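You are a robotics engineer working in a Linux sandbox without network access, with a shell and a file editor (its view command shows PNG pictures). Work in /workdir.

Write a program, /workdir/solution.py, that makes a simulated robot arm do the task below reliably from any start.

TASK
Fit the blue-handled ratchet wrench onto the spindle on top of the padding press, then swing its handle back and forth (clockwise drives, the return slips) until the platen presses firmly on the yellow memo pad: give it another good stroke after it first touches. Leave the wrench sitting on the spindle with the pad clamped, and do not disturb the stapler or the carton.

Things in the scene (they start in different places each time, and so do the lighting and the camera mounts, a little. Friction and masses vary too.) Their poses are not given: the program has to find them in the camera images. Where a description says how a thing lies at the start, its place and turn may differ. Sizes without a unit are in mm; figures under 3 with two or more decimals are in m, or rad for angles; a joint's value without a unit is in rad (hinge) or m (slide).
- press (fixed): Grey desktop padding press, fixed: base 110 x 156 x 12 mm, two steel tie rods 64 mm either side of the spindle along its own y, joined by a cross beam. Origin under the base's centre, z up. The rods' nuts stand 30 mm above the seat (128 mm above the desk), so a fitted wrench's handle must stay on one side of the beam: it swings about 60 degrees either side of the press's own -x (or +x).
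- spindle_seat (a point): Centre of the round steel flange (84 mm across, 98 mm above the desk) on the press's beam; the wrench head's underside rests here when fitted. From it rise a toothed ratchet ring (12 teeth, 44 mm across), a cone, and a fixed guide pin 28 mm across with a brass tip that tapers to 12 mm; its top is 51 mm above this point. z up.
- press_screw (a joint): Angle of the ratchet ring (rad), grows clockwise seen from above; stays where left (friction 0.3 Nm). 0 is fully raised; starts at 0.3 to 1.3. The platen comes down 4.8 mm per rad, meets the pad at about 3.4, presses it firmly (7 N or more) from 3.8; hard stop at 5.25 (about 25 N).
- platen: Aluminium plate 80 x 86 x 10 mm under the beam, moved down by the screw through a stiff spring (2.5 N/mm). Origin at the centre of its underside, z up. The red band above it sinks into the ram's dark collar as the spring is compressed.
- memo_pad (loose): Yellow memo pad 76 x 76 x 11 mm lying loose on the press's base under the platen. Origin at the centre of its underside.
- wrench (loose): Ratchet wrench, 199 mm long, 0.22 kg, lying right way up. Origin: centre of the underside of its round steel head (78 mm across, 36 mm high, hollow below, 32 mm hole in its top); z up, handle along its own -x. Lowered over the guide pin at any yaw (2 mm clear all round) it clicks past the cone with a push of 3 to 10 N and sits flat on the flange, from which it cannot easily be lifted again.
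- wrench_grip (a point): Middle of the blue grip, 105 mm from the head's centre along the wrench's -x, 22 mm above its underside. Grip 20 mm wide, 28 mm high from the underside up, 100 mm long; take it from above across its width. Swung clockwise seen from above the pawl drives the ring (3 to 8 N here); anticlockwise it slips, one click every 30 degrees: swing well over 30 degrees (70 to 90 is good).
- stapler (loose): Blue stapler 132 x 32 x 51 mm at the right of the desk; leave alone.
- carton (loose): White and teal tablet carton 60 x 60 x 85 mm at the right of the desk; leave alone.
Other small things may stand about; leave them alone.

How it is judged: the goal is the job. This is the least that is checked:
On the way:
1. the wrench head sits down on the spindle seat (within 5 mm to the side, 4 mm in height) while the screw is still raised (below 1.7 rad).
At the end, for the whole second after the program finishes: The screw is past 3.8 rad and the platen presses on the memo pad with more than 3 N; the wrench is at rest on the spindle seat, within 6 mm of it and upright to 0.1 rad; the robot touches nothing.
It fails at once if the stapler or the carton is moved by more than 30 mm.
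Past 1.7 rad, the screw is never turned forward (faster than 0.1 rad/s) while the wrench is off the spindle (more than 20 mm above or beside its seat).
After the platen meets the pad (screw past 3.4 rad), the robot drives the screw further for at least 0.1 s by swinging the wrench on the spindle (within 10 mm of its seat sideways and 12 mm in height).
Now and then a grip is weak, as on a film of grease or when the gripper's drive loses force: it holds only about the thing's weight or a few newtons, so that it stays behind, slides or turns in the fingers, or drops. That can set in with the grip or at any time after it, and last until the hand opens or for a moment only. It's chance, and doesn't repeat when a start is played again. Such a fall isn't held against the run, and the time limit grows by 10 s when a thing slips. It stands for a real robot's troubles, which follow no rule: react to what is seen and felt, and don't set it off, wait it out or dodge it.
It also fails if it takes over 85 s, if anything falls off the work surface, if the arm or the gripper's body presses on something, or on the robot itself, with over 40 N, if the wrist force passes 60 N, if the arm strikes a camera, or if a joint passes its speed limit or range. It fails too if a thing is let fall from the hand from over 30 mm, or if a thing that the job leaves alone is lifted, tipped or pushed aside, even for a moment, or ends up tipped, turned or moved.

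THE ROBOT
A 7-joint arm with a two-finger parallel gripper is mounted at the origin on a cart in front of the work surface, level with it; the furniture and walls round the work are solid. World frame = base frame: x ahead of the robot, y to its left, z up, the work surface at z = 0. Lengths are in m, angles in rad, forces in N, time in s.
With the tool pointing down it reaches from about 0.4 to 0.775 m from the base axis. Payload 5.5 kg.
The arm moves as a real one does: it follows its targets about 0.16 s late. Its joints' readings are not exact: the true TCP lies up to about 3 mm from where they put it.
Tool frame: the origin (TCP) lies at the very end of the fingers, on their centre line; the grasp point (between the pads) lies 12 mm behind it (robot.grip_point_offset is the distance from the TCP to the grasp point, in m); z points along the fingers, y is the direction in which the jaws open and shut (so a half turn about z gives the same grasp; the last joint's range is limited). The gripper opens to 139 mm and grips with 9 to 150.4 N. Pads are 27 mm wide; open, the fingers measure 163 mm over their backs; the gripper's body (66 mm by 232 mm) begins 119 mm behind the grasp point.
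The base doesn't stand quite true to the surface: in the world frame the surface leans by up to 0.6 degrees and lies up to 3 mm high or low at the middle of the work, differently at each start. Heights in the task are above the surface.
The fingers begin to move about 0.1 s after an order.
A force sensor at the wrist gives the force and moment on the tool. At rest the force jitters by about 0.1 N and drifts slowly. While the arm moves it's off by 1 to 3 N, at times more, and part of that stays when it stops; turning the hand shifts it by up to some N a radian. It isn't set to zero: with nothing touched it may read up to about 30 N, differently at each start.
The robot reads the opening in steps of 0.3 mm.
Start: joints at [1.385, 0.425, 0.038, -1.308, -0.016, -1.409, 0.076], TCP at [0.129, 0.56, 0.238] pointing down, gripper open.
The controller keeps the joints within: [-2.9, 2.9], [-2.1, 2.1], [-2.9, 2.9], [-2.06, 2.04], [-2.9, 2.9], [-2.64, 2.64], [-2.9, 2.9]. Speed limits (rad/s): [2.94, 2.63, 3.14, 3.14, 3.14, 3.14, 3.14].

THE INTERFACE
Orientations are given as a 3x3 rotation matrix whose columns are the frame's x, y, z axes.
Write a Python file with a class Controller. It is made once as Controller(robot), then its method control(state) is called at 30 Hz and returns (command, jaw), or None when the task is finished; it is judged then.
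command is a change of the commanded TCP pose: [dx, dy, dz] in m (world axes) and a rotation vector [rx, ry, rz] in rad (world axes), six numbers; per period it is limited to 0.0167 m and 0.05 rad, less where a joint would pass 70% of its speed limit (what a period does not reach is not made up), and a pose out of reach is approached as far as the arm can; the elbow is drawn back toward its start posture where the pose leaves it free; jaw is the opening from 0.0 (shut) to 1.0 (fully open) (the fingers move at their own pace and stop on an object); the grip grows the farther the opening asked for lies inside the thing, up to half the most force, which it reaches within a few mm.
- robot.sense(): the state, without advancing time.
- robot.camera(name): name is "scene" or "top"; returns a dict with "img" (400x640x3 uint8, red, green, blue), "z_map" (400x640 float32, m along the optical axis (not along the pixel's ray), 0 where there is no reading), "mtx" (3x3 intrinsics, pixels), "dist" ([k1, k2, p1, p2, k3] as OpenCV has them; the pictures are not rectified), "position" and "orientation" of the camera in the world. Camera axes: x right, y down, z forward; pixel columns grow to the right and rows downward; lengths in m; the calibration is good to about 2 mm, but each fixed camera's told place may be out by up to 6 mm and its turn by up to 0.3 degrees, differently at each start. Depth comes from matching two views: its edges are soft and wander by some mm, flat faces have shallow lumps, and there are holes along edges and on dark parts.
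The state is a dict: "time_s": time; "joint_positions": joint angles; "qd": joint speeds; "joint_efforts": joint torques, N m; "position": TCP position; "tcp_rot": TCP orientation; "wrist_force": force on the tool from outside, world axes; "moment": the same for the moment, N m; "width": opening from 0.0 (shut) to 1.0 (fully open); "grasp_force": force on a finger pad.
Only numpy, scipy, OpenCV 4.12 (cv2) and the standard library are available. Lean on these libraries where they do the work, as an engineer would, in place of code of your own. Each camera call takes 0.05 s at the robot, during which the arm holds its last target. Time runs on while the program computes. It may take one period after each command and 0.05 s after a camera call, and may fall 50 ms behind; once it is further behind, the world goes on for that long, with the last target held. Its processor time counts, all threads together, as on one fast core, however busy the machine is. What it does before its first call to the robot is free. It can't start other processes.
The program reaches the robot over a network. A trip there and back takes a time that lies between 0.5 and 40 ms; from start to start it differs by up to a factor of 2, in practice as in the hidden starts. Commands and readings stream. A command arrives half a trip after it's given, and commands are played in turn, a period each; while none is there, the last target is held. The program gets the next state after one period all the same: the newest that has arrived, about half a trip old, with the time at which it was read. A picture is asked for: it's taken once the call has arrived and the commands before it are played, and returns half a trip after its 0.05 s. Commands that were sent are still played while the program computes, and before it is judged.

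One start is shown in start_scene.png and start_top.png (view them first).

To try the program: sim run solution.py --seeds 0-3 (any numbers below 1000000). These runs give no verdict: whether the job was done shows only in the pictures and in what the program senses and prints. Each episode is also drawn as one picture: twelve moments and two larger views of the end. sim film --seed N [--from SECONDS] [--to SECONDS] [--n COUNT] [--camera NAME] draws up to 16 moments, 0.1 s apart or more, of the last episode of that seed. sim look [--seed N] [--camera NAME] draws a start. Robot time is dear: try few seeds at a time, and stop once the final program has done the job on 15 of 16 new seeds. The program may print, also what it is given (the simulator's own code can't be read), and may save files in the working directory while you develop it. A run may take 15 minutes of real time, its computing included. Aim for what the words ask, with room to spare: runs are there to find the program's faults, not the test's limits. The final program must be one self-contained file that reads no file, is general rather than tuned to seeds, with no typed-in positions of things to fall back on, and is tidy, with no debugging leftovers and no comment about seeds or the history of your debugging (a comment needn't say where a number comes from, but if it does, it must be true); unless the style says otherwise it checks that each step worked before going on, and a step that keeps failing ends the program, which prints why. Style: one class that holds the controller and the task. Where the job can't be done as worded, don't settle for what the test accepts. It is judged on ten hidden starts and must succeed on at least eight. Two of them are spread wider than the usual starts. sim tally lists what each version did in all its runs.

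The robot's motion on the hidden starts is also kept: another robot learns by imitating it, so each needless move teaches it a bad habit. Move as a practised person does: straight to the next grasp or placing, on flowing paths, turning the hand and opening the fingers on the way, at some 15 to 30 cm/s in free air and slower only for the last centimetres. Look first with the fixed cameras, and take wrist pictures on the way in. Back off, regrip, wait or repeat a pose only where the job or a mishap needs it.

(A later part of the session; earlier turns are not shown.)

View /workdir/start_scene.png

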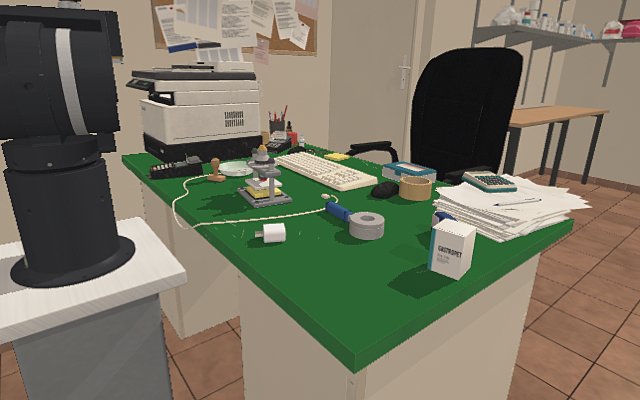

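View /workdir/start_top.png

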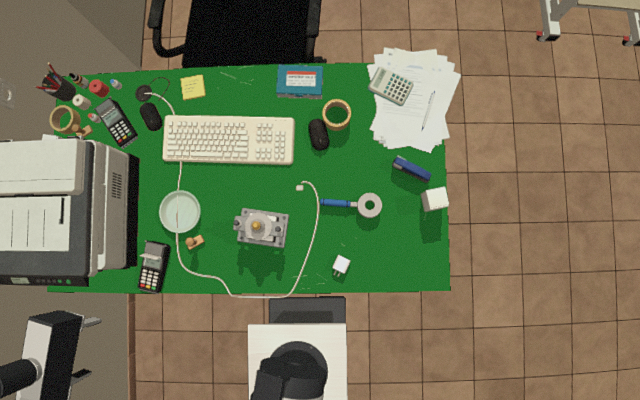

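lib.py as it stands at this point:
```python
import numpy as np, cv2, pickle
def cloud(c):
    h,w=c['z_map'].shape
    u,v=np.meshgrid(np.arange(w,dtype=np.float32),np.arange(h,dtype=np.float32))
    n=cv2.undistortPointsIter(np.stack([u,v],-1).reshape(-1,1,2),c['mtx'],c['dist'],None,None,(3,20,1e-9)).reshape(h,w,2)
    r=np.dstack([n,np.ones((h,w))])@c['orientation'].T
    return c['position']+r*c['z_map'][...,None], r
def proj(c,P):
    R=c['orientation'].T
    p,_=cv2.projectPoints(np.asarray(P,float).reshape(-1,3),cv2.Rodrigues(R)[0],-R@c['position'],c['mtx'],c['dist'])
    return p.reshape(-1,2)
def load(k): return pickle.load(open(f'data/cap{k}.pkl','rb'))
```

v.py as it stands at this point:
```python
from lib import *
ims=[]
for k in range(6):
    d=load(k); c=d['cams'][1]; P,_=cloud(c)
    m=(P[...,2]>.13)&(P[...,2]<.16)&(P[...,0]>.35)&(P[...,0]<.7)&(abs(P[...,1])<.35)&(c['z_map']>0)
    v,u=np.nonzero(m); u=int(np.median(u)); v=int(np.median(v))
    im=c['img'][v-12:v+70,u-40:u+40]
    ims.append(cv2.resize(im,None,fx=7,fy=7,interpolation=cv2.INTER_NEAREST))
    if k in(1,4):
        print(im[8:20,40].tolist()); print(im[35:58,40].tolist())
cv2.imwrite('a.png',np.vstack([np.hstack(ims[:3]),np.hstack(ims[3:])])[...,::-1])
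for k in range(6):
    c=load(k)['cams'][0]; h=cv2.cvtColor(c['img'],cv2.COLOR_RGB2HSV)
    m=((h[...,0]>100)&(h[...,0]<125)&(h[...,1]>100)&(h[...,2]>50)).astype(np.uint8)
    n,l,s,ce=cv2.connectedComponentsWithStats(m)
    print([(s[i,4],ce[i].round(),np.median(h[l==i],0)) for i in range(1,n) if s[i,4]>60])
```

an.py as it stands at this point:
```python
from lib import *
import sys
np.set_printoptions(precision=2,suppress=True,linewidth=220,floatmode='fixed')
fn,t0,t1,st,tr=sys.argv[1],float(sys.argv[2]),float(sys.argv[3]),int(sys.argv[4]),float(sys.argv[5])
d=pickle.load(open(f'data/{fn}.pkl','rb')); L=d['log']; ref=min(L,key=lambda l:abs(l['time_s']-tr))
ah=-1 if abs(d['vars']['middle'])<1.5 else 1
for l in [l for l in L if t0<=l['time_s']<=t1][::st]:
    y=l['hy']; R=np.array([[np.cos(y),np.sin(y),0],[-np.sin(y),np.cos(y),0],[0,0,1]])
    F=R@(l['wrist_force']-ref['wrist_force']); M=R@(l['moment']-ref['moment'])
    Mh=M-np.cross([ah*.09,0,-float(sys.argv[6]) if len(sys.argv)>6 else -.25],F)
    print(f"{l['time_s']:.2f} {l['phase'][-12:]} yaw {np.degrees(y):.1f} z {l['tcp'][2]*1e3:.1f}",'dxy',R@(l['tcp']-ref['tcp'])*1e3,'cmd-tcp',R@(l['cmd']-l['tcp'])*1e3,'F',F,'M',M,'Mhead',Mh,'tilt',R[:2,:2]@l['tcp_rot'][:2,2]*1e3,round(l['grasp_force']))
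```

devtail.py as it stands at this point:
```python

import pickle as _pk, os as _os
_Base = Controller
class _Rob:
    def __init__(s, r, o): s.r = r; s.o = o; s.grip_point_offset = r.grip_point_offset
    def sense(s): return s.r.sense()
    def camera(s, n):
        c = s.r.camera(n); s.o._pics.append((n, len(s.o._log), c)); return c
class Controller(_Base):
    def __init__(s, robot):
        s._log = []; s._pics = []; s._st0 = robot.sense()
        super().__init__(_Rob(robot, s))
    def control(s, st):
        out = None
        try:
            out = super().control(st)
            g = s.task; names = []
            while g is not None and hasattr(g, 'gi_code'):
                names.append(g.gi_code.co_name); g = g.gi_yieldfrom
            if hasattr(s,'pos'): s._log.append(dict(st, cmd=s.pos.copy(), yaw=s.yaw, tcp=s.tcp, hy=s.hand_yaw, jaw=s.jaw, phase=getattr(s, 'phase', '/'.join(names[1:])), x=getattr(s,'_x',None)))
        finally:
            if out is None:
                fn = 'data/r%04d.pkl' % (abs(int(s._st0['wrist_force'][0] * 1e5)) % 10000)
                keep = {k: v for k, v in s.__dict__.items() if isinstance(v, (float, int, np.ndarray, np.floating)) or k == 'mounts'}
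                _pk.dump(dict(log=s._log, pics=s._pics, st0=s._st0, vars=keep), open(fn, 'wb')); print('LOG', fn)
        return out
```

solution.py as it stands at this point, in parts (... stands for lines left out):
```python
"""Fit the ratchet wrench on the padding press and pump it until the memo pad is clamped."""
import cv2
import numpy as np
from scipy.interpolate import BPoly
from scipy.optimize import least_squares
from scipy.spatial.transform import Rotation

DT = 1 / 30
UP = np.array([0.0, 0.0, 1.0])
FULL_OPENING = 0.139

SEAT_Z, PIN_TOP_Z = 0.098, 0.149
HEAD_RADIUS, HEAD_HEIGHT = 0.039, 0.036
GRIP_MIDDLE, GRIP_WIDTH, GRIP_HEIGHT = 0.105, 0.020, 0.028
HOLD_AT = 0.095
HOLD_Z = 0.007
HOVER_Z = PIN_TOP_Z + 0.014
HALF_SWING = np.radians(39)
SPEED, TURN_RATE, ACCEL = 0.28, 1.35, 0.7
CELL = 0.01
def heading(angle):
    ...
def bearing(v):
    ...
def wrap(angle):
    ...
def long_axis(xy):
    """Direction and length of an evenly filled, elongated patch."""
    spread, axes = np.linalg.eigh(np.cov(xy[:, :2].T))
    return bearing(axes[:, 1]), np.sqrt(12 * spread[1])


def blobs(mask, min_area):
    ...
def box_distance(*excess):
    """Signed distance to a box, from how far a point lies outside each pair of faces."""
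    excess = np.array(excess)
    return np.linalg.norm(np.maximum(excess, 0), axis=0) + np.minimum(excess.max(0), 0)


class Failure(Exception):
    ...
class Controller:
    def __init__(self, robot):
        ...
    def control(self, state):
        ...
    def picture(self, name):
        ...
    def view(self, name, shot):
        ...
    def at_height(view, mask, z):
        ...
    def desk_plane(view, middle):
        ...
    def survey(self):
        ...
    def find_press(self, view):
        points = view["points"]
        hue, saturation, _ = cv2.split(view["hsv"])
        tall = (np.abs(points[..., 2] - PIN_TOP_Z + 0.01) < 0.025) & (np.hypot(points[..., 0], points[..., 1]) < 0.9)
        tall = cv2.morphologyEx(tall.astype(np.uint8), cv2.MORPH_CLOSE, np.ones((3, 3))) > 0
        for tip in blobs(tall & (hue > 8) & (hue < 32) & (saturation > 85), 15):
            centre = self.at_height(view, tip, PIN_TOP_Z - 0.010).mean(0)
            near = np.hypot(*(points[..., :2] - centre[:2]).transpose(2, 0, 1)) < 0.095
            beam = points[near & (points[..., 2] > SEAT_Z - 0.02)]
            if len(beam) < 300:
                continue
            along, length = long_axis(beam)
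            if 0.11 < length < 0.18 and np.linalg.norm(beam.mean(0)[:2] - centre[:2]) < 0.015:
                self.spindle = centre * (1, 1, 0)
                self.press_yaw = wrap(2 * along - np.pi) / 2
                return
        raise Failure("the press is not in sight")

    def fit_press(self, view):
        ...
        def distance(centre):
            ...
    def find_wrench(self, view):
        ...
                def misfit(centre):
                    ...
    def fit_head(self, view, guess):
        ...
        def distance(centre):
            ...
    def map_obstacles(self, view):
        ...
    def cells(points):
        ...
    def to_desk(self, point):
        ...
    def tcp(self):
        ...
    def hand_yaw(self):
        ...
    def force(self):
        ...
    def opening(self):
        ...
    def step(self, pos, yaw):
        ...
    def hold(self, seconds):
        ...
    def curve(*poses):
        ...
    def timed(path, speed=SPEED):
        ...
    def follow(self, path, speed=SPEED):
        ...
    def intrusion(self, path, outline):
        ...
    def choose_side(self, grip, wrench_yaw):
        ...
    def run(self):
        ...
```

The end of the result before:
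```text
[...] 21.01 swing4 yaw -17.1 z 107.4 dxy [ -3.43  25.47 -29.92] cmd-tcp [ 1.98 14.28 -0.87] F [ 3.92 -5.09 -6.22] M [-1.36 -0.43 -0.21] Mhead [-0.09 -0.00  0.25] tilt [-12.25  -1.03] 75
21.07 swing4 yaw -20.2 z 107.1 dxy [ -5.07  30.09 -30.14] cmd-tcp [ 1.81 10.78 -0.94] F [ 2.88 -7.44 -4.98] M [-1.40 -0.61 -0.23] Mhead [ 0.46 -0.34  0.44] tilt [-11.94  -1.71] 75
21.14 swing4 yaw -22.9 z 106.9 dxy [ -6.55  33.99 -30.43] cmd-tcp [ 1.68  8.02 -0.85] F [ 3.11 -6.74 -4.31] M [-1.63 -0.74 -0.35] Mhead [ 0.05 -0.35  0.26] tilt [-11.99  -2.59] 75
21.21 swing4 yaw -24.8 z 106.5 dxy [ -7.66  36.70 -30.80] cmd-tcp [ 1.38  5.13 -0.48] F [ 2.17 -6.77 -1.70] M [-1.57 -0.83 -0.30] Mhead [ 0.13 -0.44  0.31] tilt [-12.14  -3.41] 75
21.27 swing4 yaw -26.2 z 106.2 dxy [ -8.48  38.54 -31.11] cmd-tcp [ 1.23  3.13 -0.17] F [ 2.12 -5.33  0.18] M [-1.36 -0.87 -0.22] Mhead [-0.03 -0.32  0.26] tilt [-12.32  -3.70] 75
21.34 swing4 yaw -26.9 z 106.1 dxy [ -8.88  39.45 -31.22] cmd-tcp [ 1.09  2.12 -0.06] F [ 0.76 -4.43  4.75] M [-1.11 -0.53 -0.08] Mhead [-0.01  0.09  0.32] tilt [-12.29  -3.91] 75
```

```bash
cd /workdir; cat > rep.py <<'E'
from lib import *
import solution as S, time
np.set_printoptions(precision=2,suppress=True,linewidth=200)
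class R:
    def __init__(s,st,p): s.st=st; s.p=p
    def sense(s): return s.st
    def camera(s,n): return s.p[n]
def replay(fn):
    d=pickle.load(open(f'data/{fn}.pkl','rb'))
    c=S.Controller(R(d['st0'],{n:p for n,i,p in d['pics'][:2]})); return d,c
def fromcap(k,i=0):
    d=load(k); return S.Controller(R(d['st'],{'top':d['cams'][2*i],'scene':d['cams'][2*i+1]}))
E
cat > v.py <<'E'
from rep import *
def axis_view(c,v):
    to=c.spindle-v['eye']; D=np.hypot(*to[:2]); f=np.r_[to[:2]/D,0]; r=v['rays']
    k=D/(r@f); side=k*(r@np.cross(f,S.UP)); z=v['eye'][2]+k*r[...,2]; return side,z,D
def band(c,v):
    side,z,D=axis_view(c,v); m=(abs(side)<.016)&(z>.02)&(z<.062)
    r,g,b=v['rgb'][m].T.astype(float); w=np.clip(((r-g)/(r+g+10)-.12)/.4,0,1)*(g-b<.35*(r-g)+8)
    px=D/371; 
    zz=z[m]; sl=(v['eye'][2]-.04)/D
    m2=(abs(side)<.016)&(z>.128)&(z<.155); h=v['hsv'][m2]; br=(h[:,0]>8)&(h[:,0]<30)&(h[:,1]>95)
    return np.array([(w@zz/w.sum()+.008*sl)*1e3, w@side[m]/w.sum()*1e3, w.sum()*px*px*1e6, br.sum()*px*px*1e6, side[m2][br].mean()*1e3, z[m2][br].mean()*1e3])
for k in range(6):
  for i in range(3):
    c=fromcap(k,i); print(k,band(c,c.first_scene))
ims=[]
for fn in ['r3412','r2161']:
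    d,c=replay(fn)
    for j,(n,i,p) in enumerate(d['pics'][1:]):
        v=c.view('scene',p); l=d['log'][min(i,len(d['log'])-1)]
        ah=-1 if abs(d['vars']['middle'])<1.5 else 1
        g=l['tcp']+ah*.095*S.heading(l['hy'])-[0,0,.007]
        S.PIN_TOP_Z=.149 if j<3 else .105
        h=c.fit_head(v,g) if j else None
        S.PIN_TOP_Z=.149
        print(fn,band(c,v),None if h is None else ((h-g)*1e3,(h-c.spindle-[0,0,.098])*1e3))
        if j in(1,3,4):
            P=v['points'].reshape(-1,3)-l['tcp']; P=P[(P[:,2]>.035)&(P[:,2]<.1)&(np.hypot(P[:,0],P[:,1])<.05)]
            Q=P@np.c_[S.heading(l['hy']),S.heading(l['hy']+np.pi/2)]
            im=np.full((500,500,3),255,np.uint8)
            for a in range(0,500,50): cv2.line(im,(a,0),(a,500),(220,)*3);cv2.line(im,(0,a),(500,a),(220,)*3)
            for q,pp in zip(Q,P): cv2.circle(im,(int(250+q[0]*5e3),int(250-q[1]*5e3)),1,(0,0,200) if pp[2]>.06 else (200,0,0),-1)
            ims.append(im)
cv2.imwrite('a.png',np.vstack([np.hstack(ims[:3]),np.hstack(ims[3:])]))
E
python3 v.py
```

View /workdir/a.png

```text
0 [ 51.35   0.46  72.1  318.26   0.39 142.31]
0 [ 51.07   1.06  72.32 318.53   1.13 142.14]
0 [ 51.38   0.67  72.32 318.47   0.62 142.35]
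1 [ 50.83   1.66  74.64 317.67   1.36 142.78]
1 [ 50.56   2.24  74.49 313.77   2.04 142.71]
1 [ 50.9    1.88  74.44 309.56   1.58 142.9 ]
2 [ 53.94   0.44  53.84 322.28   0.07 142.71]
2 [ 54.05  -0.24  53.37 321.89  -0.82 142.76]
2 [ 54.21  -0.87  53.78 321.7   -1.27 142.91]
3 [ 50.95   1.13  87.87 294.34   0.65 142.44]
3 [ 50.97   0.94  87.36 294.64   0.67 142.53]
3 [ 51.09   1.49  87.82 294.83   1.19 142.66]
4 [ 49.94   0.23  57.27 287.57   0.64 142.13]
4 [ 50.14   1.51  56.89 287.37   1.82 142.29]
4 [ 50.14  -0.47  56.71 287.8   -0.08 142.34]
5 [ 49.49   1.3   64.2  295.68   0.76 141.79]
5 [ 49.56   1.95  64.22 295.54   1.36 141.81]
5 [ 49.73   1.35  63.79 295.5    0.77 141.99]
r3412 [ 50.83   1.66  74.64 317.67   1.36 142.78] None
r3412 [ 50.83   1.63  74.6  309.42   1.23 142.86] (array([-7.45,  9.5 , -4.73]), array([-7.07, 10.69, 60.34]))
r3412 [ 50.82   1.65  74.48 297.04   1.3  142.49] (array([-7.45,  9.69, -4.48]), array([-7.08, 10.89, 60.59]))
r3412 [ 50.83   1.63  74.63 313.54   1.24 142.74] (array([-7.61,  8.16, -0.58]), array([-2.12,  1.49,  0.7 ]))
r3412 [ 50.7    1.79  73.71 317.67   1.36 142.78] (array([-6.5 , 11.03,  0.33]), array([0.52, 3.18, 1.76]))
r3412 [ 48.13   1.72  75.37 313.54   1.21 142.86] (array([-7.3 , 11.07,  0.12]), array([0.22, 3.25, 1.16]))
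r3412 [ 45.62   1.63  75.14 317.67   1.36 142.78] (array([-7.25, 11.27,  0.38]), array([0.26, 3.46, 1.44]))
r3412 [ 43.05   1.81  71.66 313.54   1.21 142.86] (array([-6.93, 10.72,  0.24]), array([0.86, 2.76, 1.1 ]))
r2161 [ 50.95   1.13  87.87 294.34   0.65 142.44] None
r2161 [ 50.94   1.16  87.87 278.43   0.74 141.92] (array([-5.4 ,  0.23, -7.61]), array([-5.  ,  0.09, 59.33]))
r2161 [ 50.94   1.15  87.74 278.43   0.74 141.92] (array([-2.74, -1.05, -7.73]), array([-2.33, -1.19, 59.22]))
r2161 [ 50.96   1.14  87.91  95.46   0.02 147.9 ] (array([-5.6 ,  1.08, -3.45]), array([-1.88,  1.45, 12.22]))
r2161 [ 50.95   1.13  87.47  39.78   0.88 150.34] (array([-3.82,  3.87, -4.24]), array([ 0.99,  3.31, 15.09]))
r2161 [ 50.96   1.1   87.96  55.69  -0.5  149.86] (array([-3.69,  6.39, -4.07]), array([ 1.1 ,  5.81, 15.11]))
r2161 [ 50.95   1.13  88.02  55.69  -0.5  149.86] (array([-2.01,  4.21, -4.32]), array([ 2.66,  3.57, 14.92]))
r2161 [ 50.94   1.16  87.43  55.69  -0.5  149.86] (array([-3.08,  5.79, -6.1 ]), array([ 1.59,  5.13, 13.2 ]))
```

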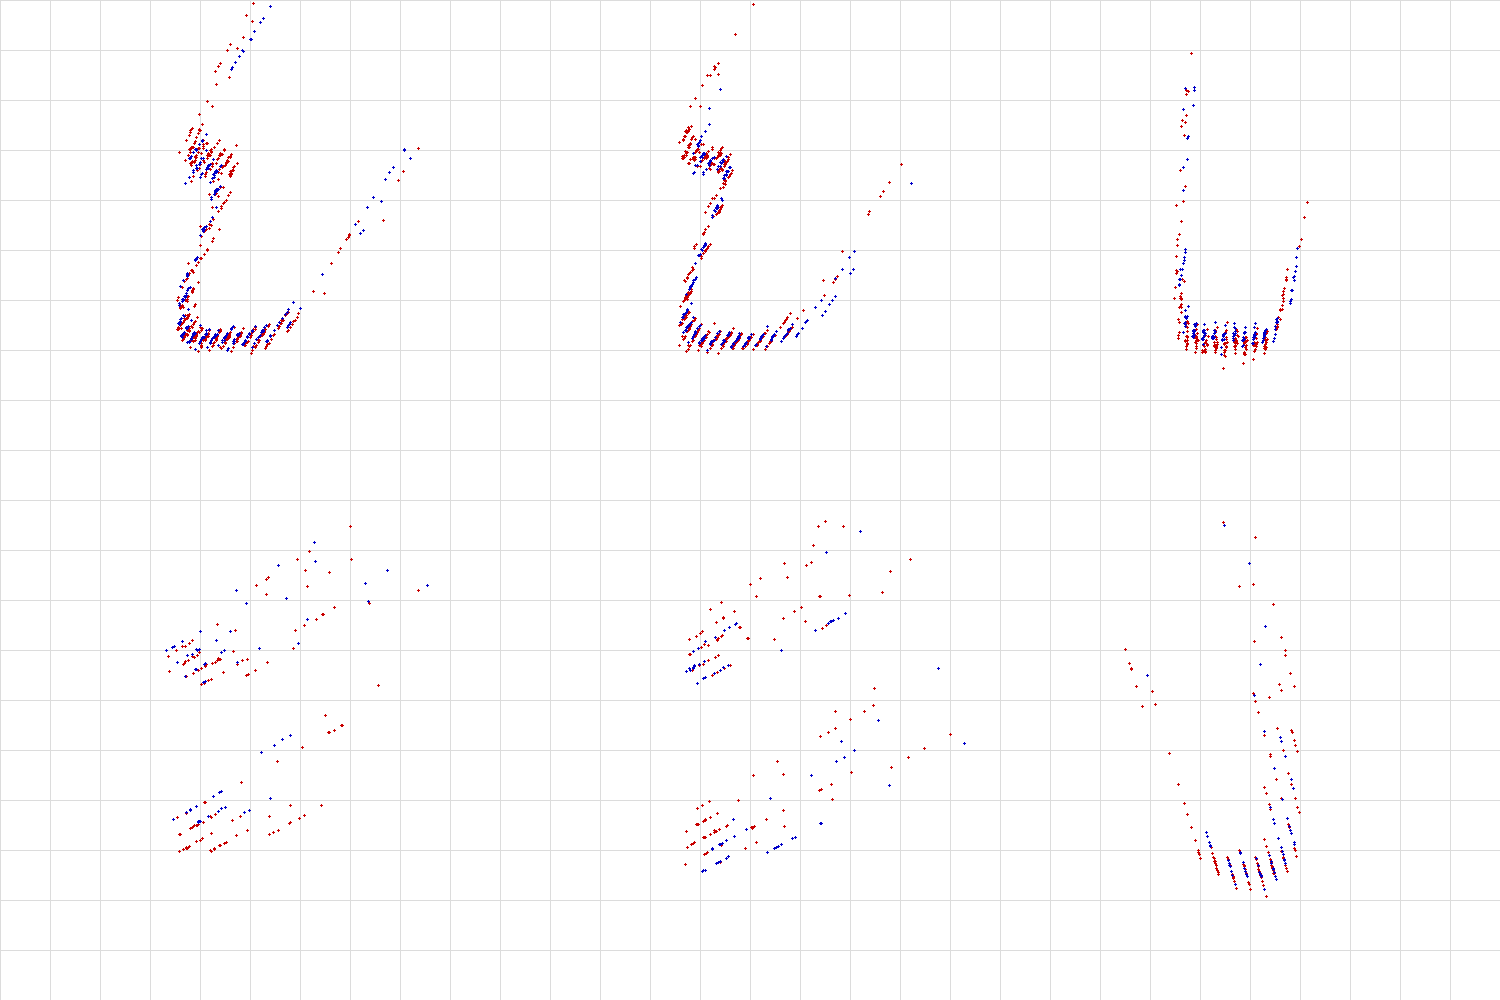

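```bash
cd /workdir; cat > solution.py <<'E'
"""Fit the ratchet wrench on the padding press and pump it until the memo pad is clamped.

All geometry is in the desk frame: the world frame, levelled so that the desk top is z = 0.
A pose is (x, y, z, yaw) of the TCP with the fingers pointing down. The task is written as
generators that yield one command per control period.
"""
import cv2
import numpy as np
from scipy.interpolate import BPoly
from scipy.optimize import least_squares
from scipy.spatial.transform import Rotation

DT = 1 / 30
UP = np.array([0.0, 0.0, 1.0])
FLAT = np.array([1.0, 1.0, 0.0])

# The press. Screw angles are in rad.
SEAT_Z, PIN_TOP_Z = 0.098, 0.149
CLICK = np.pi / 6
PITCH = 0.0048
SCREW_START, SCREW_TOUCH, SCREW_FIRM, SCREW_LIMIT = 0.8, 3.4, 4.2, 4.85
BAND_TOUCH_Z = 0.0394           # middle of the red band as the platen meets the pad

# The wrench.
HEAD_RADIUS, HEAD_HEIGHT = 0.039, 0.036
GRIP_MIDDLE, GRIP_WIDTH, GRIP_HEIGHT = 0.105, 0.020, 0.028

# The hand and its motion.
FULL_OPENING, APPROACH_OPENING, RELEASE_OPENING = 0.139, 0.058, 0.040
FIRM_GRIP = 50.0
HOLD_Z = 0.008                  # fingertips above the wrench's underside
HOVER_Z = PIN_TOP_Z + 0.022     # wrench's underside while it is lined up with the pin
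HALF_SWING = np.radians(45)
SPEED, TURN_RATE, ACCEL = 0.28, 1.35, 0.7
LOOKOUT = np.array([0.27, 0.34, 0.24])      # the arm is out of the top camera's way here
HAND_OUTLINE = np.array([(x, y, 0.131) for x in (-0.033, 0.033) for y in np.linspace(-0.116, 0.116, 9)]
                        + [(0, y, 0) for y in (-0.035, 0, 0.035)])
CELL = 0.01
TRIES = 4


def heading(angle):
    return np.array([np.cos(angle), np.sin(angle), 0.0])


def bearing(v):
    return np.arctan2(v[1], v[0])


def wrap(angle):
    return (angle + np.pi) % (2 * np.pi) - np.pi


def apart(points, centre=(0, 0)):
    """Horizontal distance."""
    return np.hypot(points[..., 0] - centre[0], points[..., 1] - centre[1])


def beyond(v, dead_band):
    """The part of a vector that exceeds a dead band."""
    return v * max(0.0, 1 - dead_band / (np.linalg.norm(v) + 1e-9))


def long_axis(points):
    """Direction and length of an evenly filled, elongated patch."""
    spread, axes = np.linalg.eigh(np.cov(points[:, :2].T))
    return bearing(axes[:, 1]), np.sqrt(12 * spread[1])


def closed(mask, size):
    return cv2.morphologyEx(mask.astype(np.uint8), cv2.MORPH_CLOSE, np.ones((size, size))) > 0


def blobs(mask, min_area):
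    count, labels, stats, _ = cv2.connectedComponentsWithStats(mask.astype(np.uint8))
    return [labels == i for i in range(1, count) if stats[i, cv2.CC_STAT_AREA] >= min_area]


def brassy(hsv):
    return (hsv[..., 0] > 8) & (hsv[..., 0] < 32) & (hsv[..., 1] > 90)


def at_height(view, mask, z):
    """Where the rays of the chosen pixels cross a height."""
    rays = view["rays"][mask]
    return view["eye"] + rays * ((z - view["eye"][2]) / rays[:, 2:])


def facing(view, centre):
    """Each ray's offset and height in the upright plane through centre that faces the camera."""
    sight = (centre - view["eye"]) * FLAT
    forward = sight / np.linalg.norm(sight)
    depth = np.linalg.norm(sight) / (view["rays"] @ forward.astype(np.float32))
    side = depth * (view["rays"] @ np.cross(forward, UP).astype(np.float32))
    return side, view["eye"][2] + depth * view["rays"][..., 2]


def box_distance(*excess):
    """Signed distance to a box, from how far a point lies outside each pair of faces."""
    excess = np.array(excess)
    return np.linalg.norm(np.maximum(excess, 0), axis=0) + np.minimum(excess.max(0), 0)


def robust_fit(misfit, guess):
    rough = least_squares(misfit, guess, loss="soft_l1", f_scale=0.004, x_scale=0.01, ftol=1e-3)
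    return least_squares(misfit, rough.x, loss="cauchy", f_scale=0.002, x_scale=0.01, ftol=1e-4).x


def curve(*poses):
    """Bezier curve with the given control poses."""
    return BPoly(np.array(poses, float)[:, None], [0, 1])(np.linspace(0, 1, 120))


def raised(pose, height):
    return pose + (0, 0, height, 0)


def timed(path, speed=SPEED, end_speed=0.0):
    """Poses one period apart along a path, within the limits of speed and acceleration."""
    steps = np.diff(path, axis=0)
    travel, turn = np.linalg.norm(steps[:, :3], axis=1), np.abs(steps[:, 3])
    length = np.hypot(travel, turn * 0.15) + 1e-9
    cap = length / np.maximum.reduce([travel / speed, turn / TURN_RATE, length / 0.4])
    v = np.r_[0, np.minimum(cap[1:], cap[:-1]), end_speed]
    s = np.r_[0, np.cumsum(length)]
    v = np.sqrt((v ** 2 + 2 * ACCEL * np.abs(s[:, None] - s)).min(1))
    t = np.r_[0, np.cumsum(2 * length / (v[1:] + v[:-1]))]
    ticks = np.linspace(0, t[-1], int(t[-1] / DT) + 2)[1:]
    return np.stack([np.interp(ticks, t, column) for column in path.T], axis=1)


class Controller:
    def __init__(self, robot):
        self.robot = robot
        self.state = robot.sense()
        self.jaw = 1.0
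        self.rays, self.mounts = {}, {}
        self.task = self.run()

    def control(self, state):
        self.state = state
        try:
            return next(self.task), self.jaw
        except StopIteration:
            return None
        except RuntimeError as why:
            print(f"Stopped: {why}.")
            return None

    # ------------------------------------------------------------------ the task

    def run(self):
        top = self.survey()
        for _ in range(TRIES):
            yield from self.reach(top)
            if (yield from self.bring()):
                break
            top = yield from self.look_again()
        else:
            raise RuntimeError("the wrench keeps slipping out of the hand")
        yield from self.seat()
        yield from self.pump()
        yield from self.open(RELEASE_OPENING)
        yield from self.follow(curve(self.pose, raised(self.pose, 0.07)))
        yield from self.hold(0.15)
        if not self.is_seated(self.look("scene")):
            raise RuntimeError("the wrench has come up off its seat")
        print(f"Done: the pad is clamped, with the screw at about {self.screw:.1f} rad.")

    def reach(self, top):
        """Find the wrench and put the open fingers either side of its grip."""
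        head, wrench_yaw = self.find_wrench(top)
        self.map_obstacles(top, head, wrench_yaw)
        self.plan_grasp(head, wrench_yaw)
        start, goal = self.pose, self.grasp
        routes = []
        for inward in (0.0, 0.06, 0.12):
            for rise in (0.12, 0.18, 0.24, 0.30):
                via = (2 * start + goal) / 3
                via[:3] = (max(apart(via), 0.5) - inward) * heading(bearing(via)) + start[2] * UP
                routes.append((inward + rise, curve(start, via, raised(goal, rise), raised(goal, 0.7 * rise),
                                                    raised(goal, 0.05), goal)))
        path = self.clearest(routes, HAND_OUTLINE)
        self.jaw = APPROACH_OPENING / FULL_OPENING
        for pose in timed(path, np.minimum(0.07 + 3 * (path[1:, 2] - goal[2]), SPEED)):
            if self.tcp[2] > 0.09:
                self.tare()
            elif self.force[2] > 15:
                yield from self.follow(curve(self.pose, raised(self.pose, 0.06)))
                raise RuntimeError("something is in the hand's way at the wrench")
            yield self.step(pose)

    def plan_grasp(self, head, wrench_yaw):
        """Choose where to hold the grip, on which side of the beam to swing, and the hand's half turn."""
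        def grasp_at(lever):
            return np.r_[head - lever * heading(wrench_yaw) + HOLD_Z * UP, wrench_yaw]

        self.lever = min((0.095, 0.085, 0.105, 0.115, 0.075, 0.125),
                         key=lambda lever: self.intrusion(grasp_at(lever)[None], HAND_OUTLINE))
        self.grasp = grasp_at(self.lever)
        neutral = bearing(self.grasp) + 0.1         # hand yaw with the last joint in mid range
        options = []
        for ahead, middle in ((-1, self.press_yaw), (1, self.press_yaw + np.pi)):
            radii = [apart(self.spindle + self.lever * heading(middle + a)) for a in (-HALF_SWING, 0, HALF_SWING)]
            yaw = neutral + wrap(wrench_yaw + (ahead < 0) * np.pi - neutral)
            stretch = max(0, 0.41 - min(radii), max(radii) - 0.74)
            twist = max(0, abs(yaw - neutral) - 2.7)
            turning = abs(yaw - self.press_yaw) + abs(yaw - self.pose[3]) / 2
            options.append((100 * stretch + 5 * twist + turning, ahead, middle, yaw))
        _, self.ahead, self.middle, self.grasp[3] = min(options)

        # The handle's angle from mid swing at the fit; it must not hide the head from the side camera.
        camera = bearing(self.mounts["scene"][0] - self.spindle)
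        angles = [a for a in np.radians(np.arange(-45, 16)) if abs(wrap(self.middle + a - camera)) > 0.9]
        self.fit_angle = min(angles or [-HALF_SWING], key=lambda a: abs(self.press_yaw + a - self.grasp[3]))

    def bring(self):
        """Take the wrench and lower it over the pin. False if it was lost on the way."""
        for _ in range(TRIES):
            if not (yield from self.grip()):
                return False
            if (yield from self.carry()) and (yield from self.thread()):
                return True
            if not self.holding:
                print("The wrench has slipped out of the fingers.")
                return False
            print("The wrench has turned in the fingers: laying it down to grip it anew.")
            yield from self.lay_down()
            yield from self.open(RELEASE_OPENING)
            head = self.fit_head(self.look("scene"), self.held_head())
            if head is None or apart(head, self.held_head()) > 0.018:
                return False
        raise RuntimeError("the wrench keeps turning in the fingers")

    def grip(self):
        """Close on the handle, once more if the grip is feeble. False if it is not between the fingers."""
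        for _ in range(TRIES):
            self.jaw = 0.0
            steady = 0
            for tick in range(24):
                # Easing up keeps the settling arm from pressing on the wrench once it is held.
                yield self.step(raised(self.pose, 0.0003 * (tick < 4)))
                steady = steady + 1 if self.holding and self.state["grasp_force"] > FIRM_GRIP else 0
                if steady == 3:
                    return True
            if not self.holding:
                return False
            print("The grip is weak: gripping anew.")
            yield from self.open(RELEASE_OPENING)
        raise RuntimeError("the gripper does not hold firmly")

    def carry(self):
        """Carry the wrench to just above the pin. False if it slips."""
        start = self.pose
        goal = self.pose_on(self.spindle + HOVER_Z * UP, self.fit_angle)
        head = [(self.ahead * self.lever, 0, 0) + HEAD_RADIUS * heading(a) for a in np.arange(8) * np.pi / 4]
        handle = [(self.ahead * x, 0, 0) for x in (-0.06, -0.03, 0, 0.03)]
        routes = []
        for lift in (0.09, 0.15, 0.21):
            for over in (0.0, 0.04, 0.08):
                via = (start + goal) / 2
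                via[2] = goal[2] + over
                routes.append((lift + over, curve(start, raised(start, 0.06), raised(start, lift), via,
                                                  raised(goal, over), goal)))
        path = self.clearest(routes, np.r_[HAND_OUTLINE, np.array(head + handle) - HOLD_Z * UP])
        lifted = False
        for pose in timed(path, np.minimum(0.09 + 2 * (path[1:, 2] - start[2]), SPEED)):
            yield self.step(pose)
            if not self.holding:
                return False
            if not lifted and self.tcp[2] > start[2] + 0.04:
                lifted = True
                if self.head_is_missing():
                    return False
        return True

    def thread(self):
        """Line the head up with the pin by sight, then lower it by feel. False if the wrench hangs askew."""
        for _ in range(TRIES):
            yield from self.hold(0.25)
            self.tare()
            expected = self.held_head()
            head = self.fit_head(self.look("scene"), expected)
            if head is None or not self.holding or expected[2] - head[2] > 0.016:
                return False
            self.dbg = head - expected
            # Camera error and the grip's place along the handle share what is seen along the handle.
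            hover, outward = self.pose, heading(self.middle + self.fit_angle)
            self.lever -= (head - expected) @ outward / 2
            over = np.r_[self.tcp + self.spindle - head, hover[3]]
            over[2] = hover[2]
            low = raised(over, SEAT_Z + 0.028 - min(head[2], expected[2]))
            yield from self.follow(curve(hover, raised(over, -0.005), raised(over, -0.015), low), 0.12, 0.025)
            yield from self.press_down()
            self.centre = self.pose[:3] - self.lever * outward - HOLD_Z * UP
            self.angle = self.fit_angle
            if self.tcp[2] < low[2] - 0.012:
                return self.holding
            print("The pin has missed the hole: lining up again.")
            yield from self.follow(curve(self.pose, np.r_[self.pose[:2], hover[2:]]), 0.12)
        raise RuntimeError("the wrench does not go over the pin")

    def press_down(self):
        """Lower the head until it is stopped, yielding sideways to the pin's taper."""
        for _ in range(120):
            force, height = self.force, self.pose[2] - HOLD_Z - SEAT_Z
            if force[2] > 11 or height < -0.005:
                break
            speed = np.clip(0.008 + 3 * (height - 0.002), 0.008, 0.025) * np.clip(1.3 - force[2] / 10, 0.2, 1)
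            velocity = 0.002 * beyond(force * FLAT, 1.5) - speed * UP
            yield self.step(self.pose + np.r_[velocity * DT, 0])
        # The target runs ahead of the arm; take that lead back before it turns into force.
        yield self.step(np.r_[self.pose[:2], self.tcp[2], self.pose[3]])

    def seat(self):
        """See that the head is down on the flange; if the pawl rides on a tooth, work it in."""
        for attempt in range(TRIES + 1):
            view = self.look("scene")
            if self.is_seated(view):
                self.screw = self.read_screw(view, SCREW_START)
                return
            if attempt == TRIES:
                raise RuntimeError("the wrench does not go down on its seat")
            print("The wrench is not seated: working it down.")
            if attempt or self.state["grasp_force"] < FIRM_GRIP:
                yield from self.regrip()
            yield from self.swing(self.fit_angle + CLICK, push=10)
            yield from self.swing(self.fit_angle, push=10)

    def pump(self):
        """Ratchet the platen down until it touches, then give it one more stroke."""
        if self.angle < 0:
            yield from self.swing(HALF_SWING)
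        gain = max(self.angle + HALF_SWING - CLICK, 0)
        goal, touched, idle = -HALF_SWING, False, 0
        for _ in range(12):
            free = yield from self.swing(goal)
            before = self.screw
            self.screw = self.read_screw(self.look("scene"), before + gain)
            print(f'screw {before:.2f} + {gain:.2f} -> {self.screw:.2f}')
            if self.screw > SCREW_FIRM and (touched or not free):
                return
            idle = idle + 1 if self.screw - before < gain - 0.8 * CLICK else 0
            if idle == 3:
                raise RuntimeError("the strokes do not turn the screw")
            if idle or not free or not self.holding:
                yield from self.regrip()
            # A stroke gains one click less than it swings. The one that meets the pad is kept short
            # where a long one would leave no room for a good last stroke before the hard stop.
            touched = self.screw >= SCREW_TOUCH
            gain = CLICK if SCREW_TOUCH - CLICK < self.screw < SCREW_TOUCH else 2 * CLICK
            yield from self.swing(min(self.angle + gain + CLICK, HALF_SWING))
            spared = max(0, self.screw + gain - SCREW_LIMIT)
            goal, gain = -HALF_SWING + spared, gain - spared
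        raise RuntimeError("the platen does not clamp the pad")

    def swing(self, goal, push=3.0):
        """Swing the handle about the spindle, pressing down lightly. False if it meets a stop."""
        arc = np.array([self.pose_on(self.centre, a) for a in np.linspace(self.angle, goal, 40)])
        driving = goal < self.angle
        for yaw in timed(arc)[:, 3]:
            force = self.force
            if driving and self.spindle_torque() > 1.4 or apart(force) > 30:
                self.angle = self.hand_yaw - self.press_yaw
                yield from self.follow(curve(self.pose, self.pose_on(self.centre, self.angle)))
                return False
            height = self.centre[2] - SEAT_Z
            rise = -0.012 if force[2] < push - 5 and height > 0.004 and push > 5 else 0.0002 * (force[2] - push)
            self.centre = self.centre + (0.0015 * beyond(force * FLAT, 3.5) + rise * UP) * DT
            self.centre[2] = max(self.centre[2], SEAT_Z - 0.006)
            self.angle = yaw - self.press_yaw
            yield self.step(self.pose_on(self.centre, self.angle))
        return True

    def regrip(self):
        """Let the wrench settle on the spindle and take its handle anew."""
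        yield from self.open(RELEASE_OPENING)
        self.centre[2] = SEAT_Z
        yield from self.follow(curve(self.pose, self.pose_on(self.centre, self.angle)))
        if not (yield from self.grip()):
            raise RuntimeError("the handle is no longer between the fingers")
        self.centre[2] = self.pose[2] - HOLD_Z

    def lay_down(self):
        """Put a wrench that droops in the fingers back where it lay, so that it folds flat on the desk."""
        goal, toward_head = self.grasp, self.ahead * heading(self.grasp[3])
        hanging = self.pose[2] > 0.13
        if hanging:
            radius = self.lever + HEAD_RADIUS
            arc = np.array([goal + np.r_[radius * (1 - np.cos(a)) * toward_head + 0.86 * radius * np.sin(a) * UP, 0]
                            for a in np.linspace(np.pi / 2, 0, 60)])
            entry = raised(arc[0], 0.04)
            yield from self.follow(curve(self.pose, raised(self.pose, 0.15), raised(entry, 0.2), entry))
            path = np.r_[np.linspace(entry, arc[0], 20)[:-1], arc]
        else:
            path = curve(self.pose, raised(goal, 0.04), goal)
        self.tare()
        for pose in timed(path, 0.08):
            if hanging or np.linalg.norm(self.force) > 7:
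                self.jaw = (GRIP_WIDTH - 0.0008) / FULL_OPENING
            yield self.step(pose)
        yield from self.hold(0.15)

    def look_again(self):
        """Take the arm out of the way and look at the desk from above."""
        yield from self.open(APPROACH_OPENING)
        start = self.pose
        goal = np.r_[LOOKOUT, np.clip(start[3], 0, np.pi / 2)]
        via = np.r_[0.5 * heading((bearing(start) + bearing(goal)) / 2) + 0.26 * UP, (start[3] + goal[3]) / 2]
        clear = raised(start, max(0.24 - start[2], 0.03))
        yield from self.follow(curve(start, (start + clear) / 2, clear, clear, via, goal))
        yield from self.hold(0.15)
        return self.look("top")

    # ------------------------------------------------------------------ moving

    def step(self, pose):
        """The command that takes the target to a pose."""
        rot = self.desk_turn @ np.c_[heading(pose[3]), heading(pose[3] - np.pi / 2), -UP]
        turn = Rotation.from_matrix(rot @ self.rot.T).as_rotvec()
        turn -= beyond(turn, 0.049)
        shift = self.desk_turn @ (pose[:3] - self.pose[:3])
        self.pose, self.rot = np.array(pose), Rotation.from_rotvec(turn).as_matrix() @ self.rot
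        return np.r_[shift, turn]

    def follow(self, path, speed=SPEED, end_speed=0.0):
        for pose in timed(path, speed, end_speed):
            yield self.step(pose)

    def hold(self, seconds):
        for _ in range(round(seconds / DT)):
            yield self.step(self.pose)

    def open(self, opening):
        self.jaw = opening / FULL_OPENING
        for _ in range(45):
            yield self.step(self.pose)
            if self.opening > GRIP_WIDTH + 0.008:
                return
        raise RuntimeError("the gripper does not open")

    def pose_on(self, centre, angle):
        """The pose that holds the head at centre, with the handle at an angle from mid swing."""
        return np.r_[centre + self.lever * heading(self.middle + angle) + HOLD_Z * UP, self.press_yaw + angle]

    def clearest(self, routes, outline):
        """Of (detour, path) pairs, the most direct path that clears the obstacles."""
        return min(routes, key=lambda route: route[0] + 10 * self.intrusion(route[1], outline))[1]

    def intrusion(self, path, outline):
        """How far the points of an outline, given in the hand's frame, dip into obstacles along a path."""
        cos, sin = np.cos(path[:, 3:]), np.sin(path[:, 3:])
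        x, y, z = outline.T
        points = path[:, None, :3] + np.stack(np.broadcast_arrays(cos * x - sin * y, sin * x + cos * y, z), axis=-1)
        return np.maximum(self.heights[self.cells(points)] - points[..., 2], 0).sum()

    # ------------------------------------------------------------------ feeling

    def to_desk(self, point):
        return self.desk_turn.T @ (point - self.desk_origin)

    @property
    def tcp(self):
        return self.to_desk(self.state["position"])

    @property
    def hand_yaw(self):
        return self.pose[3] + wrap(bearing(self.state["tcp_rot"][:, 0]) - self.pose[3])

    @property
    def opening(self):
        return self.state["width"] * FULL_OPENING

    @property
    def holding(self):
        return abs(self.opening - GRIP_WIDTH) < 0.003

    def held_head(self):
        """Centre of the head's underside if the wrench lies in the hand as it was gripped."""
        return self.tcp + self.ahead * self.lever * heading(self.hand_yaw) - HOLD_Z * UP

    def tare(self):
        self.unloaded = self.state

    @property
    def force(self):
        return self.state["wrist_force"] - self.unloaded["wrist_force"]

    def spindle_torque(self):
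        """Torque with which the spindle resists a clockwise swing."""
        moment = self.state["moment"] - self.unloaded["moment"]
        return (moment - np.cross(self.held_head() - self.tcp, self.force))[2]

    # ------------------------------------------------------------------ seeing

    def look(self, name):
        return self.view(name, self.robot.camera(name))

    def view(self, name, shot):
        """A picture with each pixel's ray and point in the desk frame."""
        if name not in self.rays:
            rows, cols = shot["z_map"].shape
            pixels = np.mgrid[:cols, :rows].T.astype(np.float32).reshape(-1, 1, 2)
            flat = cv2.undistortPoints(pixels, shot["mtx"], shot["dist"]).reshape(rows, cols, 2)
            self.rays[name] = np.dstack([flat, np.ones((rows, cols), np.float32)])
            self.mounts[name] = (shot["position"], shot["orientation"])
        eye, turn = self.mounts[name]
        rays = cv2.transform(self.rays[name], turn)
        depth = np.where(shot["z_map"] > 0, shot["z_map"], np.float32("nan"))
        return {"eye": eye, "rays": rays, "points": eye.astype(np.float32) + rays * depth[..., None],
                "rgb": shot["img"], "hsv": cv2.cvtColor(shot["img"], cv2.COLOR_RGB2HSV)}

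    def survey(self):
        """Level both cameras on the desk, find the press and make them agree on it. Returns the top view."""
        def lean(plane):
            return Rotation.from_rotvec([plane[1], -plane[0], 0]).as_matrix()

        shots = {name: self.robot.camera(name) for name in ("top", "scene")}
        middle = np.array([0.55, 0.0, 0.0])
        planes = {name: self.desk_plane(self.view(name, shot), middle) for name, shot in shots.items()}
        # The cameras' own height is less certain than the desk's, so their reading of it counts in part.
        desk = np.mean(list(planes.values()), axis=0) * (0.9, 0.9, 0.4)
        self.desk_turn = lean(desk)
        self.desk_origin = middle + desk[2] * UP - self.desk_turn @ middle
        for name, plane in planes.items():
            eye, turn = self.mounts[name]
            height = (lean(plane).T @ (eye - middle - plane[2] * UP))[2]
            self.mounts[name] = (np.r_[self.to_desk(eye)[:2], height], lean(plane).T @ turn)

        from_top, self.press_yaw = self.find_press(self.view("top", shots["top"]))
        from_side = self.fit_press(self.view("scene", shots["scene"]), from_top)
        self.spindle = (from_top + from_side) / 2
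        for name, seen in (("top", from_top), ("scene", from_side)):
            self.mounts[name] = (self.mounts[name][0] + self.spindle - seen, self.mounts[name][1])
        scene = self.view("scene", shots["scene"])
        self.bare_tip_z = self.tip_height(scene)
        self.band_area = self.find_band(scene)[0]

        self.rot = self.state["tcp_rot"]
        self.pose = np.r_[self.tcp, bearing(self.rot[:, 0])]
        self.tare()
        return self.view("top", shots["top"])

    @staticmethod
    def desk_plane(view, middle):
        """Slopes along x and y and height at middle of the bare desk, which has the commonest hue."""
        points, hue = view["points"][::2, ::2], view["hsv"][::2, ::2, 0].astype(int)
        low = (np.abs(points - middle) < (0.26, 0.42, 0.025)).all(-1)
        bare = low & (np.abs(hue - np.bincount(hue[low]).argmax()) < 8)
        points = points[cv2.erode(bare.astype(np.uint8), np.ones((3, 3))) > 0] - middle
        terms = np.c_[points[:, :2], np.ones(len(points))]
        keep = np.ones(len(points), bool)
        for _ in range(3):
            plane = np.linalg.lstsq(terms[keep], points[keep, 2], rcond=None)[0]
            miss = terms @ plane - points[:, 2]
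            keep = np.abs(miss) < 2.5 * miss[keep].std()
        return plane

    @staticmethod
    def find_press(top):
        """The spindle's foot and the press's yaw: a brass tip in the middle of a raised beam."""
        points = top["points"]
        tall = closed((np.abs(points[..., 2] - PIN_TOP_Z + 0.01) < 0.025) & (apart(points) < 0.9), 3)
        for tip in blobs(tall & brassy(top["hsv"]), 15):
            centre = at_height(top, tip, PIN_TOP_Z - 0.01).mean(0) * FLAT
            beam = points[(apart(points, centre) < 0.09) & (points[..., 2] > SEAT_Z - 0.012)]
            if len(beam) > 300:
                along, length = long_axis(beam)
                if 0.11 < length < 0.18 and apart(beam.mean(0), centre) < 0.015:
                    return centre, wrap(2 * along - np.pi) / 2
        raise RuntimeError("the press is not in sight")

    def fit_press(self, scene, guess):
        """The spindle's foot as the side camera sees it, by fitting the upper parts of the press."""
        points = scene["points"]
        points = points[(apart(points, guess) < 0.1) & (points[..., 2] > 0.055) & (points[..., 2] < PIN_TOP_Z + 0.005)]
        if len(points) < 100:
            raise RuntimeError("the side camera does not see the press")
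        turn = Rotation.from_rotvec(self.press_yaw * UP).as_matrix()

        def misfit(centre):
            x, y, z = ((points - np.r_[centre, 0]) @ turn).T
            r = np.hypot(x, y)
            profile = np.interp(z - SEAT_Z, [0.009, 0.022, 0.035, 0.051], [0.022, 0.014, 0.014, 0.006])
            spindle = box_distance(r - profile, np.maximum(SEAT_Z - z, z - PIN_TOP_Z))
            flange = box_distance(r - 0.042, np.abs(z - 0.096) - 0.002)
            beam = box_distance(np.abs(x) - 0.02, np.abs(y) - 0.077, np.abs(z - 0.087) - 0.007)
            rods = box_distance(np.hypot(x, np.abs(y) - 0.064) - 0.0065, z - 0.128)
            ram = box_distance(r - 0.007, z - SEAT_Z)
            return np.min([spindle, flange, beam, rods, ram], axis=0)

        return np.r_[robust_fit(misfit, guess[:2]), 0]

    @staticmethod
    def find_wrench(top):
        """The head's centre and the wrench's yaw: a blue bar with a steel ring at one end."""
        points = top["points"]
        hue, saturation, value = cv2.split(top["hsv"])
        blue = (hue > 95) & (hue < 125) & (saturation > 70) & (value > 35)
        on_desk = closed((apart(points) < 0.85) & (np.abs(points[..., 2]) < 0.07), 5)
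        found = []
        for blob in blobs(blue & on_desk, 70):
            grip = at_height(top, blob, 0.6 * GRIP_HEIGHT)
            along, length = long_axis(grip)
            if not 0.07 < length < 0.125:
                continue
            grip = grip.mean(0) * FLAT
            near = closed(apart(points, grip) < 0.19, 5)
            outline, steel = at_height(top, near, HEAD_HEIGHT / 2), saturation[near] < 80
            for yaw in (along, along + np.pi):
                head = grip + GRIP_MIDDLE * heading(yaw)
                for _ in range(6):
                    r = apart(outline, head)
                    disc = (r < 0.025) | steel & (r < HEAD_RADIUS + 0.006)
                    head = outline[disc].mean(0) * FLAT if disc.any() else head
                patch = points[apart(points, head) < 0.052]
                if len(patch) > 300 and abs(apart(head, grip) - GRIP_MIDDLE) < 0.015:
                    ring = np.interp(apart(patch, head), [0.008, 0.02, 0.033, 0.045], [0.008, HEAD_HEIGHT, HEAD_HEIGHT, 0])
                    found.append((np.abs(ring - patch[:, 2]).mean(), bearing(head - grip), tuple(head)))
        if not found or min(found)[0] > 0.011:
            raise RuntimeError("the wrench is not in sight lying flat on the desk")
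        _, yaw, head = min(found)
        return np.array(head), yaw

    def map_obstacles(self, top, head, wrench_yaw):
        """Heights to stay above, with a margin, of everything but the robot and the wrench."""
        points = top["points"].reshape(-1, 3)
        points = points[(points[:, 2] > 0.014) & (points[:, 2] < 0.45) & (apart(points) > 0.25)]
        x, y, _ = np.abs((points - self.pose[:3]) @ self.rot).T
        robot = (x < 0.1) & (y < 0.135) & (points[:, 2] > PIN_TOP_Z + 0.01)
        x, y, z = ((points - head) @ Rotation.from_rotvec(wrench_yaw * UP).as_matrix()).T
        wrench = (z < 0.055) & ((np.hypot(x, y) < 0.052) | (np.abs(x + 0.09) < 0.085) & (np.abs(y) < 0.022))
        points = points[~robot & ~wrench]
        heights = np.zeros((200, 200), np.float32)
        np.maximum.at(heights, self.cells(points), points[:, 2] + 0.01)
        self.heights = cv2.dilate(heights, cv2.getStructuringElement(cv2.MORPH_ELLIPSE, (5, 5)))

    @staticmethod
    def cells(points):
        index = np.clip(points[..., :2] / CELL + 100, 0, 199).astype(int)
        return index[..., 0], index[..., 1]

    def head_is_missing(self):
        """Whether the side camera sees straight through the place where the moving head should be."""
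        before = self.held_head()
        scene = self.look("scene")
        self.state = self.robot.sense()
        head = (before + self.held_head()) / 2
        side, z = facing(scene, head)
        window = (np.abs(side) < 0.022) & (np.abs(z - head[2] - 0.7 * HEAD_HEIGHT) < 0.008)
        behind = apart(scene["points"][window], scene["eye"]) - apart(head, scene["eye"])
        self.dbg2 = (np.mean(behind > HEAD_RADIUS + 0.01), np.mean(np.abs(behind) < .05), head)
        return np.mean(behind > HEAD_RADIUS + 0.01) > 0.5

    @staticmethod
    def fit_head(scene, guess):
        """Centre of the head's underside as the side camera sees it near a guess, or None."""
        points = scene["points"]
        floor = PIN_TOP_Z + 0.003 if guess[2] > PIN_TOP_Z else 0.008
        points = points[(apart(points, guess) < HEAD_RADIUS + 0.022)
                        & (points[..., 2] > floor) & (points[..., 2] < guess[2] + HEAD_HEIGHT + 0.012)]
        if len(points) < 80:
            return None

        def misfit(centre):
            above = points[:, 2] - centre[2]
            return box_distance(apart(points, centre) - HEAD_RADIUS, np.maximum(-above, above - HEAD_HEIGHT))

        head = robust_fit(misfit, guess)
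        return head if np.median(np.abs(misfit(head))) < 0.004 else None

    def tip_height(self, scene):
        """Mean height of the brass that shows at the tip of the pin."""
        side, z = facing(scene, self.spindle)
        tip = (np.abs(z - PIN_TOP_Z + 0.008) < 0.012) & (np.abs(side) < 0.008)
        brass = z[tip][brassy(scene["hsv"][tip])]
        return brass.mean() if len(brass) else np.inf

    def is_seated(self, scene):
        """A seated head leaves all the brass showing; one that stands higher hides its lower part."""
        self.dbg3 = self.tip_height(scene) - self.bare_tip_z
        return self.tip_height(scene) - self.bare_tip_z < 0.0013

    def find_band(self, scene):
        """Area in pixels and mean height of the red band above the platen."""
        side, z = facing(scene, self.spindle + 0.008 * heading(bearing(scene["eye"] - self.spindle)))
        window = (np.abs(side) < 0.016) & (z > 0.025) & (z < 0.062)
        red, green, blue = scene["rgb"][window].T.astype(float)
        weight = np.clip(((red - green) / (red + green + 10) - 0.12) / 0.4, 0, 1)
        weight *= green - blue < 0.35 * (red - green) + 8
        return weight.sum(), weight @ z[window] / (weight.sum() + 1e-9)

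    def read_screw(self, scene, expected):
        """The screw's angle from the red band; the expected angle if too little of the band shows."""
        area, height = self.find_band(scene)
        self.band_area = max(self.band_area, area)
        print(f'band {area:.1f}/{self.band_area:.1f} {height*1e3:.2f}')
        if area < max(1.5, 0.2 * self.band_area):
            return expected
        sunk = (BAND_TOUCH_Z - height) / PITCH
        # Once the platen rests on the pad only the band's upper edge moves on.
        return SCREW_TOUCH + (2 * sunk if sunk > 0 else sunk) + self.hand_yaw - self.pose[3]
E
python3 - <<'E'
s=open('/workdir/devtail.py').read()
s=s.replace("hasattr(s,'pos')","hasattr(s,'pose')").replace("cmd=s.pos.copy(), yaw=s.yaw","cmd=s.pose[:3].copy(), yaw=s.pose[3]")
s=s.replace("            if out is None:\n","            if out is None:\n                print('dbg', getattr(s,'dbg',0)*1e3, getattr(s,'dbg2',0), getattr(s,'dbg3',0)*1e3, 'spindle', s.spindle[:2].round(3), round(s.press_yaw,2), 'ahead', getattr(s,'ahead',0), getattr(s,'grasp',np.zeros(1)).round(2))\n")
s=s.replace("import pickle as _pk, os as _os","import pickle as _pk, os as _os\nnp.set_printoptions(precision=3,suppress=True,linewidth=200,legacy='1.25')")
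open('/workdir/devtail.py','w').write(s)
s=open('/workdir/rep.py').read()
s=s.replace("[:2]})); return d,c","[:2]})); c.top=c.survey(); c.scene=c.look('scene'); return d,c").replace("return S.Controller(R(d['st'],{'top':d['cams'][2*i],'scene':d['cams'][2*i+1]}))","c=S.Controller(R(d['st'],{'top':d['cams'][2*i],'scene':d['cams'][2*i+1]})); c.top=c.survey(); c.scene=c.look('scene'); return c")
open('/workdir/rep.py','w').write(s)
E
cat > v.py <<'E'
from rep import *
np.set_printoptions(precision=4)
for k in range(6):
  for i in range(3):
    c=fromcap(k,i); t=time.time(); h,y=c.find_wrench(c.top); t1=time.time(); hs=c.fit_head(c.scene,h); t2=time.time()
    g=c.reach(c.top); next(g)
    print(k,c.spindle[:2],round(c.press_yaw,3),h[:2],round(y,3),None if hs is None else ((hs-h)*1e3).round(1),c.lever,c.ahead,round(c.fit_angle,2),round(c.grasp[3],2),round(c.bare_tip_z,4),np.round(c.find_band(c.scene),4),round(t1-t,3),round(t2-t1,3),round(time.time()-t2,3))
E
python3 v.py
```

```text
0 [ 0.4172 -0.0736] 0.033 [0.5606 0.0959] -1.362 None 0.095 -1 0.26 1.78 0.1429 [14.9525  0.0513] 0.028 0.003 0.045
0 [ 0.4178 -0.0731] 0.029 [0.5613 0.0966] -1.361 None 0.095 -1 0.26 1.78 0.1423 [14.9856  0.051 ] 0.024 0.003 0.039
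0 [ 0.4171 -0.0735] 0.041 [0.5605 0.0961] -1.361 None 0.095 -1 0.26 1.78 0.1428 [14.987   0.0513] 0.024 0.003 0.039
1 [ 0.4992 -0.1873] 0.196 [0.4637 0.1836] 1.613 [ 1.9 -1.2 -3.2] 0.095 1 -0.26 1.61 0.1436 [18.0926  0.0508] 0.024 0.007 0.038
1 [ 0.4993 -0.1871] 0.17 [0.4637 0.1838] 1.611 [ 1.4 -2.  -2.9] 0.095 1 -0.23 1.61 0.1432 [18.0418  0.0505] 0.024 0.008 0.04
1 [ 0.4988 -0.1875] 0.176 [0.4634 0.1835] 1.611 [ 1.1  0.6 -3.1] 0.095 1 -0.24 1.61 0.1435 [18.035   0.0508] 0.024 0.008 0.042
2 [0.4872 0.0162] -0.272 [ 0.5996 -0.212 ] -0.141 [-2.3  2.  -1.1] 0.095 1 0.12 -0.14 0.1437 [8.5198 0.0539] 0.025 0.007 0.038
2 [0.4862 0.0161] -0.314 [ 0.5982 -0.2123] -0.142 [-0.4  2.5  0.6] 0.095 1 0.17 -0.14 0.1435 [8.4557 0.054 ] 0.033 0.008 0.041
2 [0.4873 0.0153] -0.269 [ 0.5995 -0.2128] -0.143 [-2.1  2.9 -0.1] 0.095 1 0.12 -0.14 0.1439 [8.5254 0.0541] 0.024 0.006 0.036
3 [0.537  0.1144] -0.222 [ 0.5291 -0.2244] -2.222 [-0.4 -0.3 -0.4] 0.095 -1 0.26 0.92 0.1432 [11.046  0.051] 0.022 0.006 0.036
3 [0.5377 0.1147] -0.221 [ 0.5295 -0.2241] -2.223 [-0.5 -0.6 -0.7] 0.095 -1 0.26 0.92 0.1436 [10.971   0.0509] 0.021 0.006 0.036
3 [0.5377 0.1146] -0.236 [ 0.5298 -0.2242] -2.222 [-0.5 -1.3 -1.9] 0.095 -1 0.26 0.92 0.1434 [11.0216  0.0511] 0.023 0.007 0.034
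4 [0.612  0.1319] -0.244 [ 0.6592 -0.2357] 0.485 [ 1.2 -1.2 -1.7] 0.095 1 0.26 0.49 0.1432 [6.7708 0.0499] 0.02 0.006 0.03
4 [0.6114 0.1322] -0.216 [ 0.6587 -0.2357] 0.485 [ 2.3 -1.1 -1. ] 0.095 1 0.26 0.48 0.1431 [6.7303 0.0501] 0.02 0.006 0.033
4 [0.6124 0.1318] -0.226 [ 0.6596 -0.2359] 0.484 [-0.3 -0.4 -1.4] 0.095 1 0.26 0.48 0.1431 [6.7    0.0501] 0.021 0.006 0.034
5 [ 0.546  -0.2493] -0.13 [0.4951 0.1883] -2.963 [-5.8 -2.6 -2. ] 0.095 -1 0.26 0.18 0.1427 [15.8502  0.0495] 0.022 0.006 0.035
5 [ 0.5456 -0.2487] -0.1 [0.4947 0.1891] -2.962 [-5.1 -2.3 -1. ] 0.095 -1 0.26 0.18 0.1422 [15.8639  0.0495] 0.022 0.006 0.036
5 [ 0.5458 -0.2494] -0.089 [0.4947 0.1884] -2.964 [-6.5 -1.9 -2.5] 0.095 -1 0.26 0.18 0.1429 [15.7577  0.0497] 0.024 0.006 0.036
```

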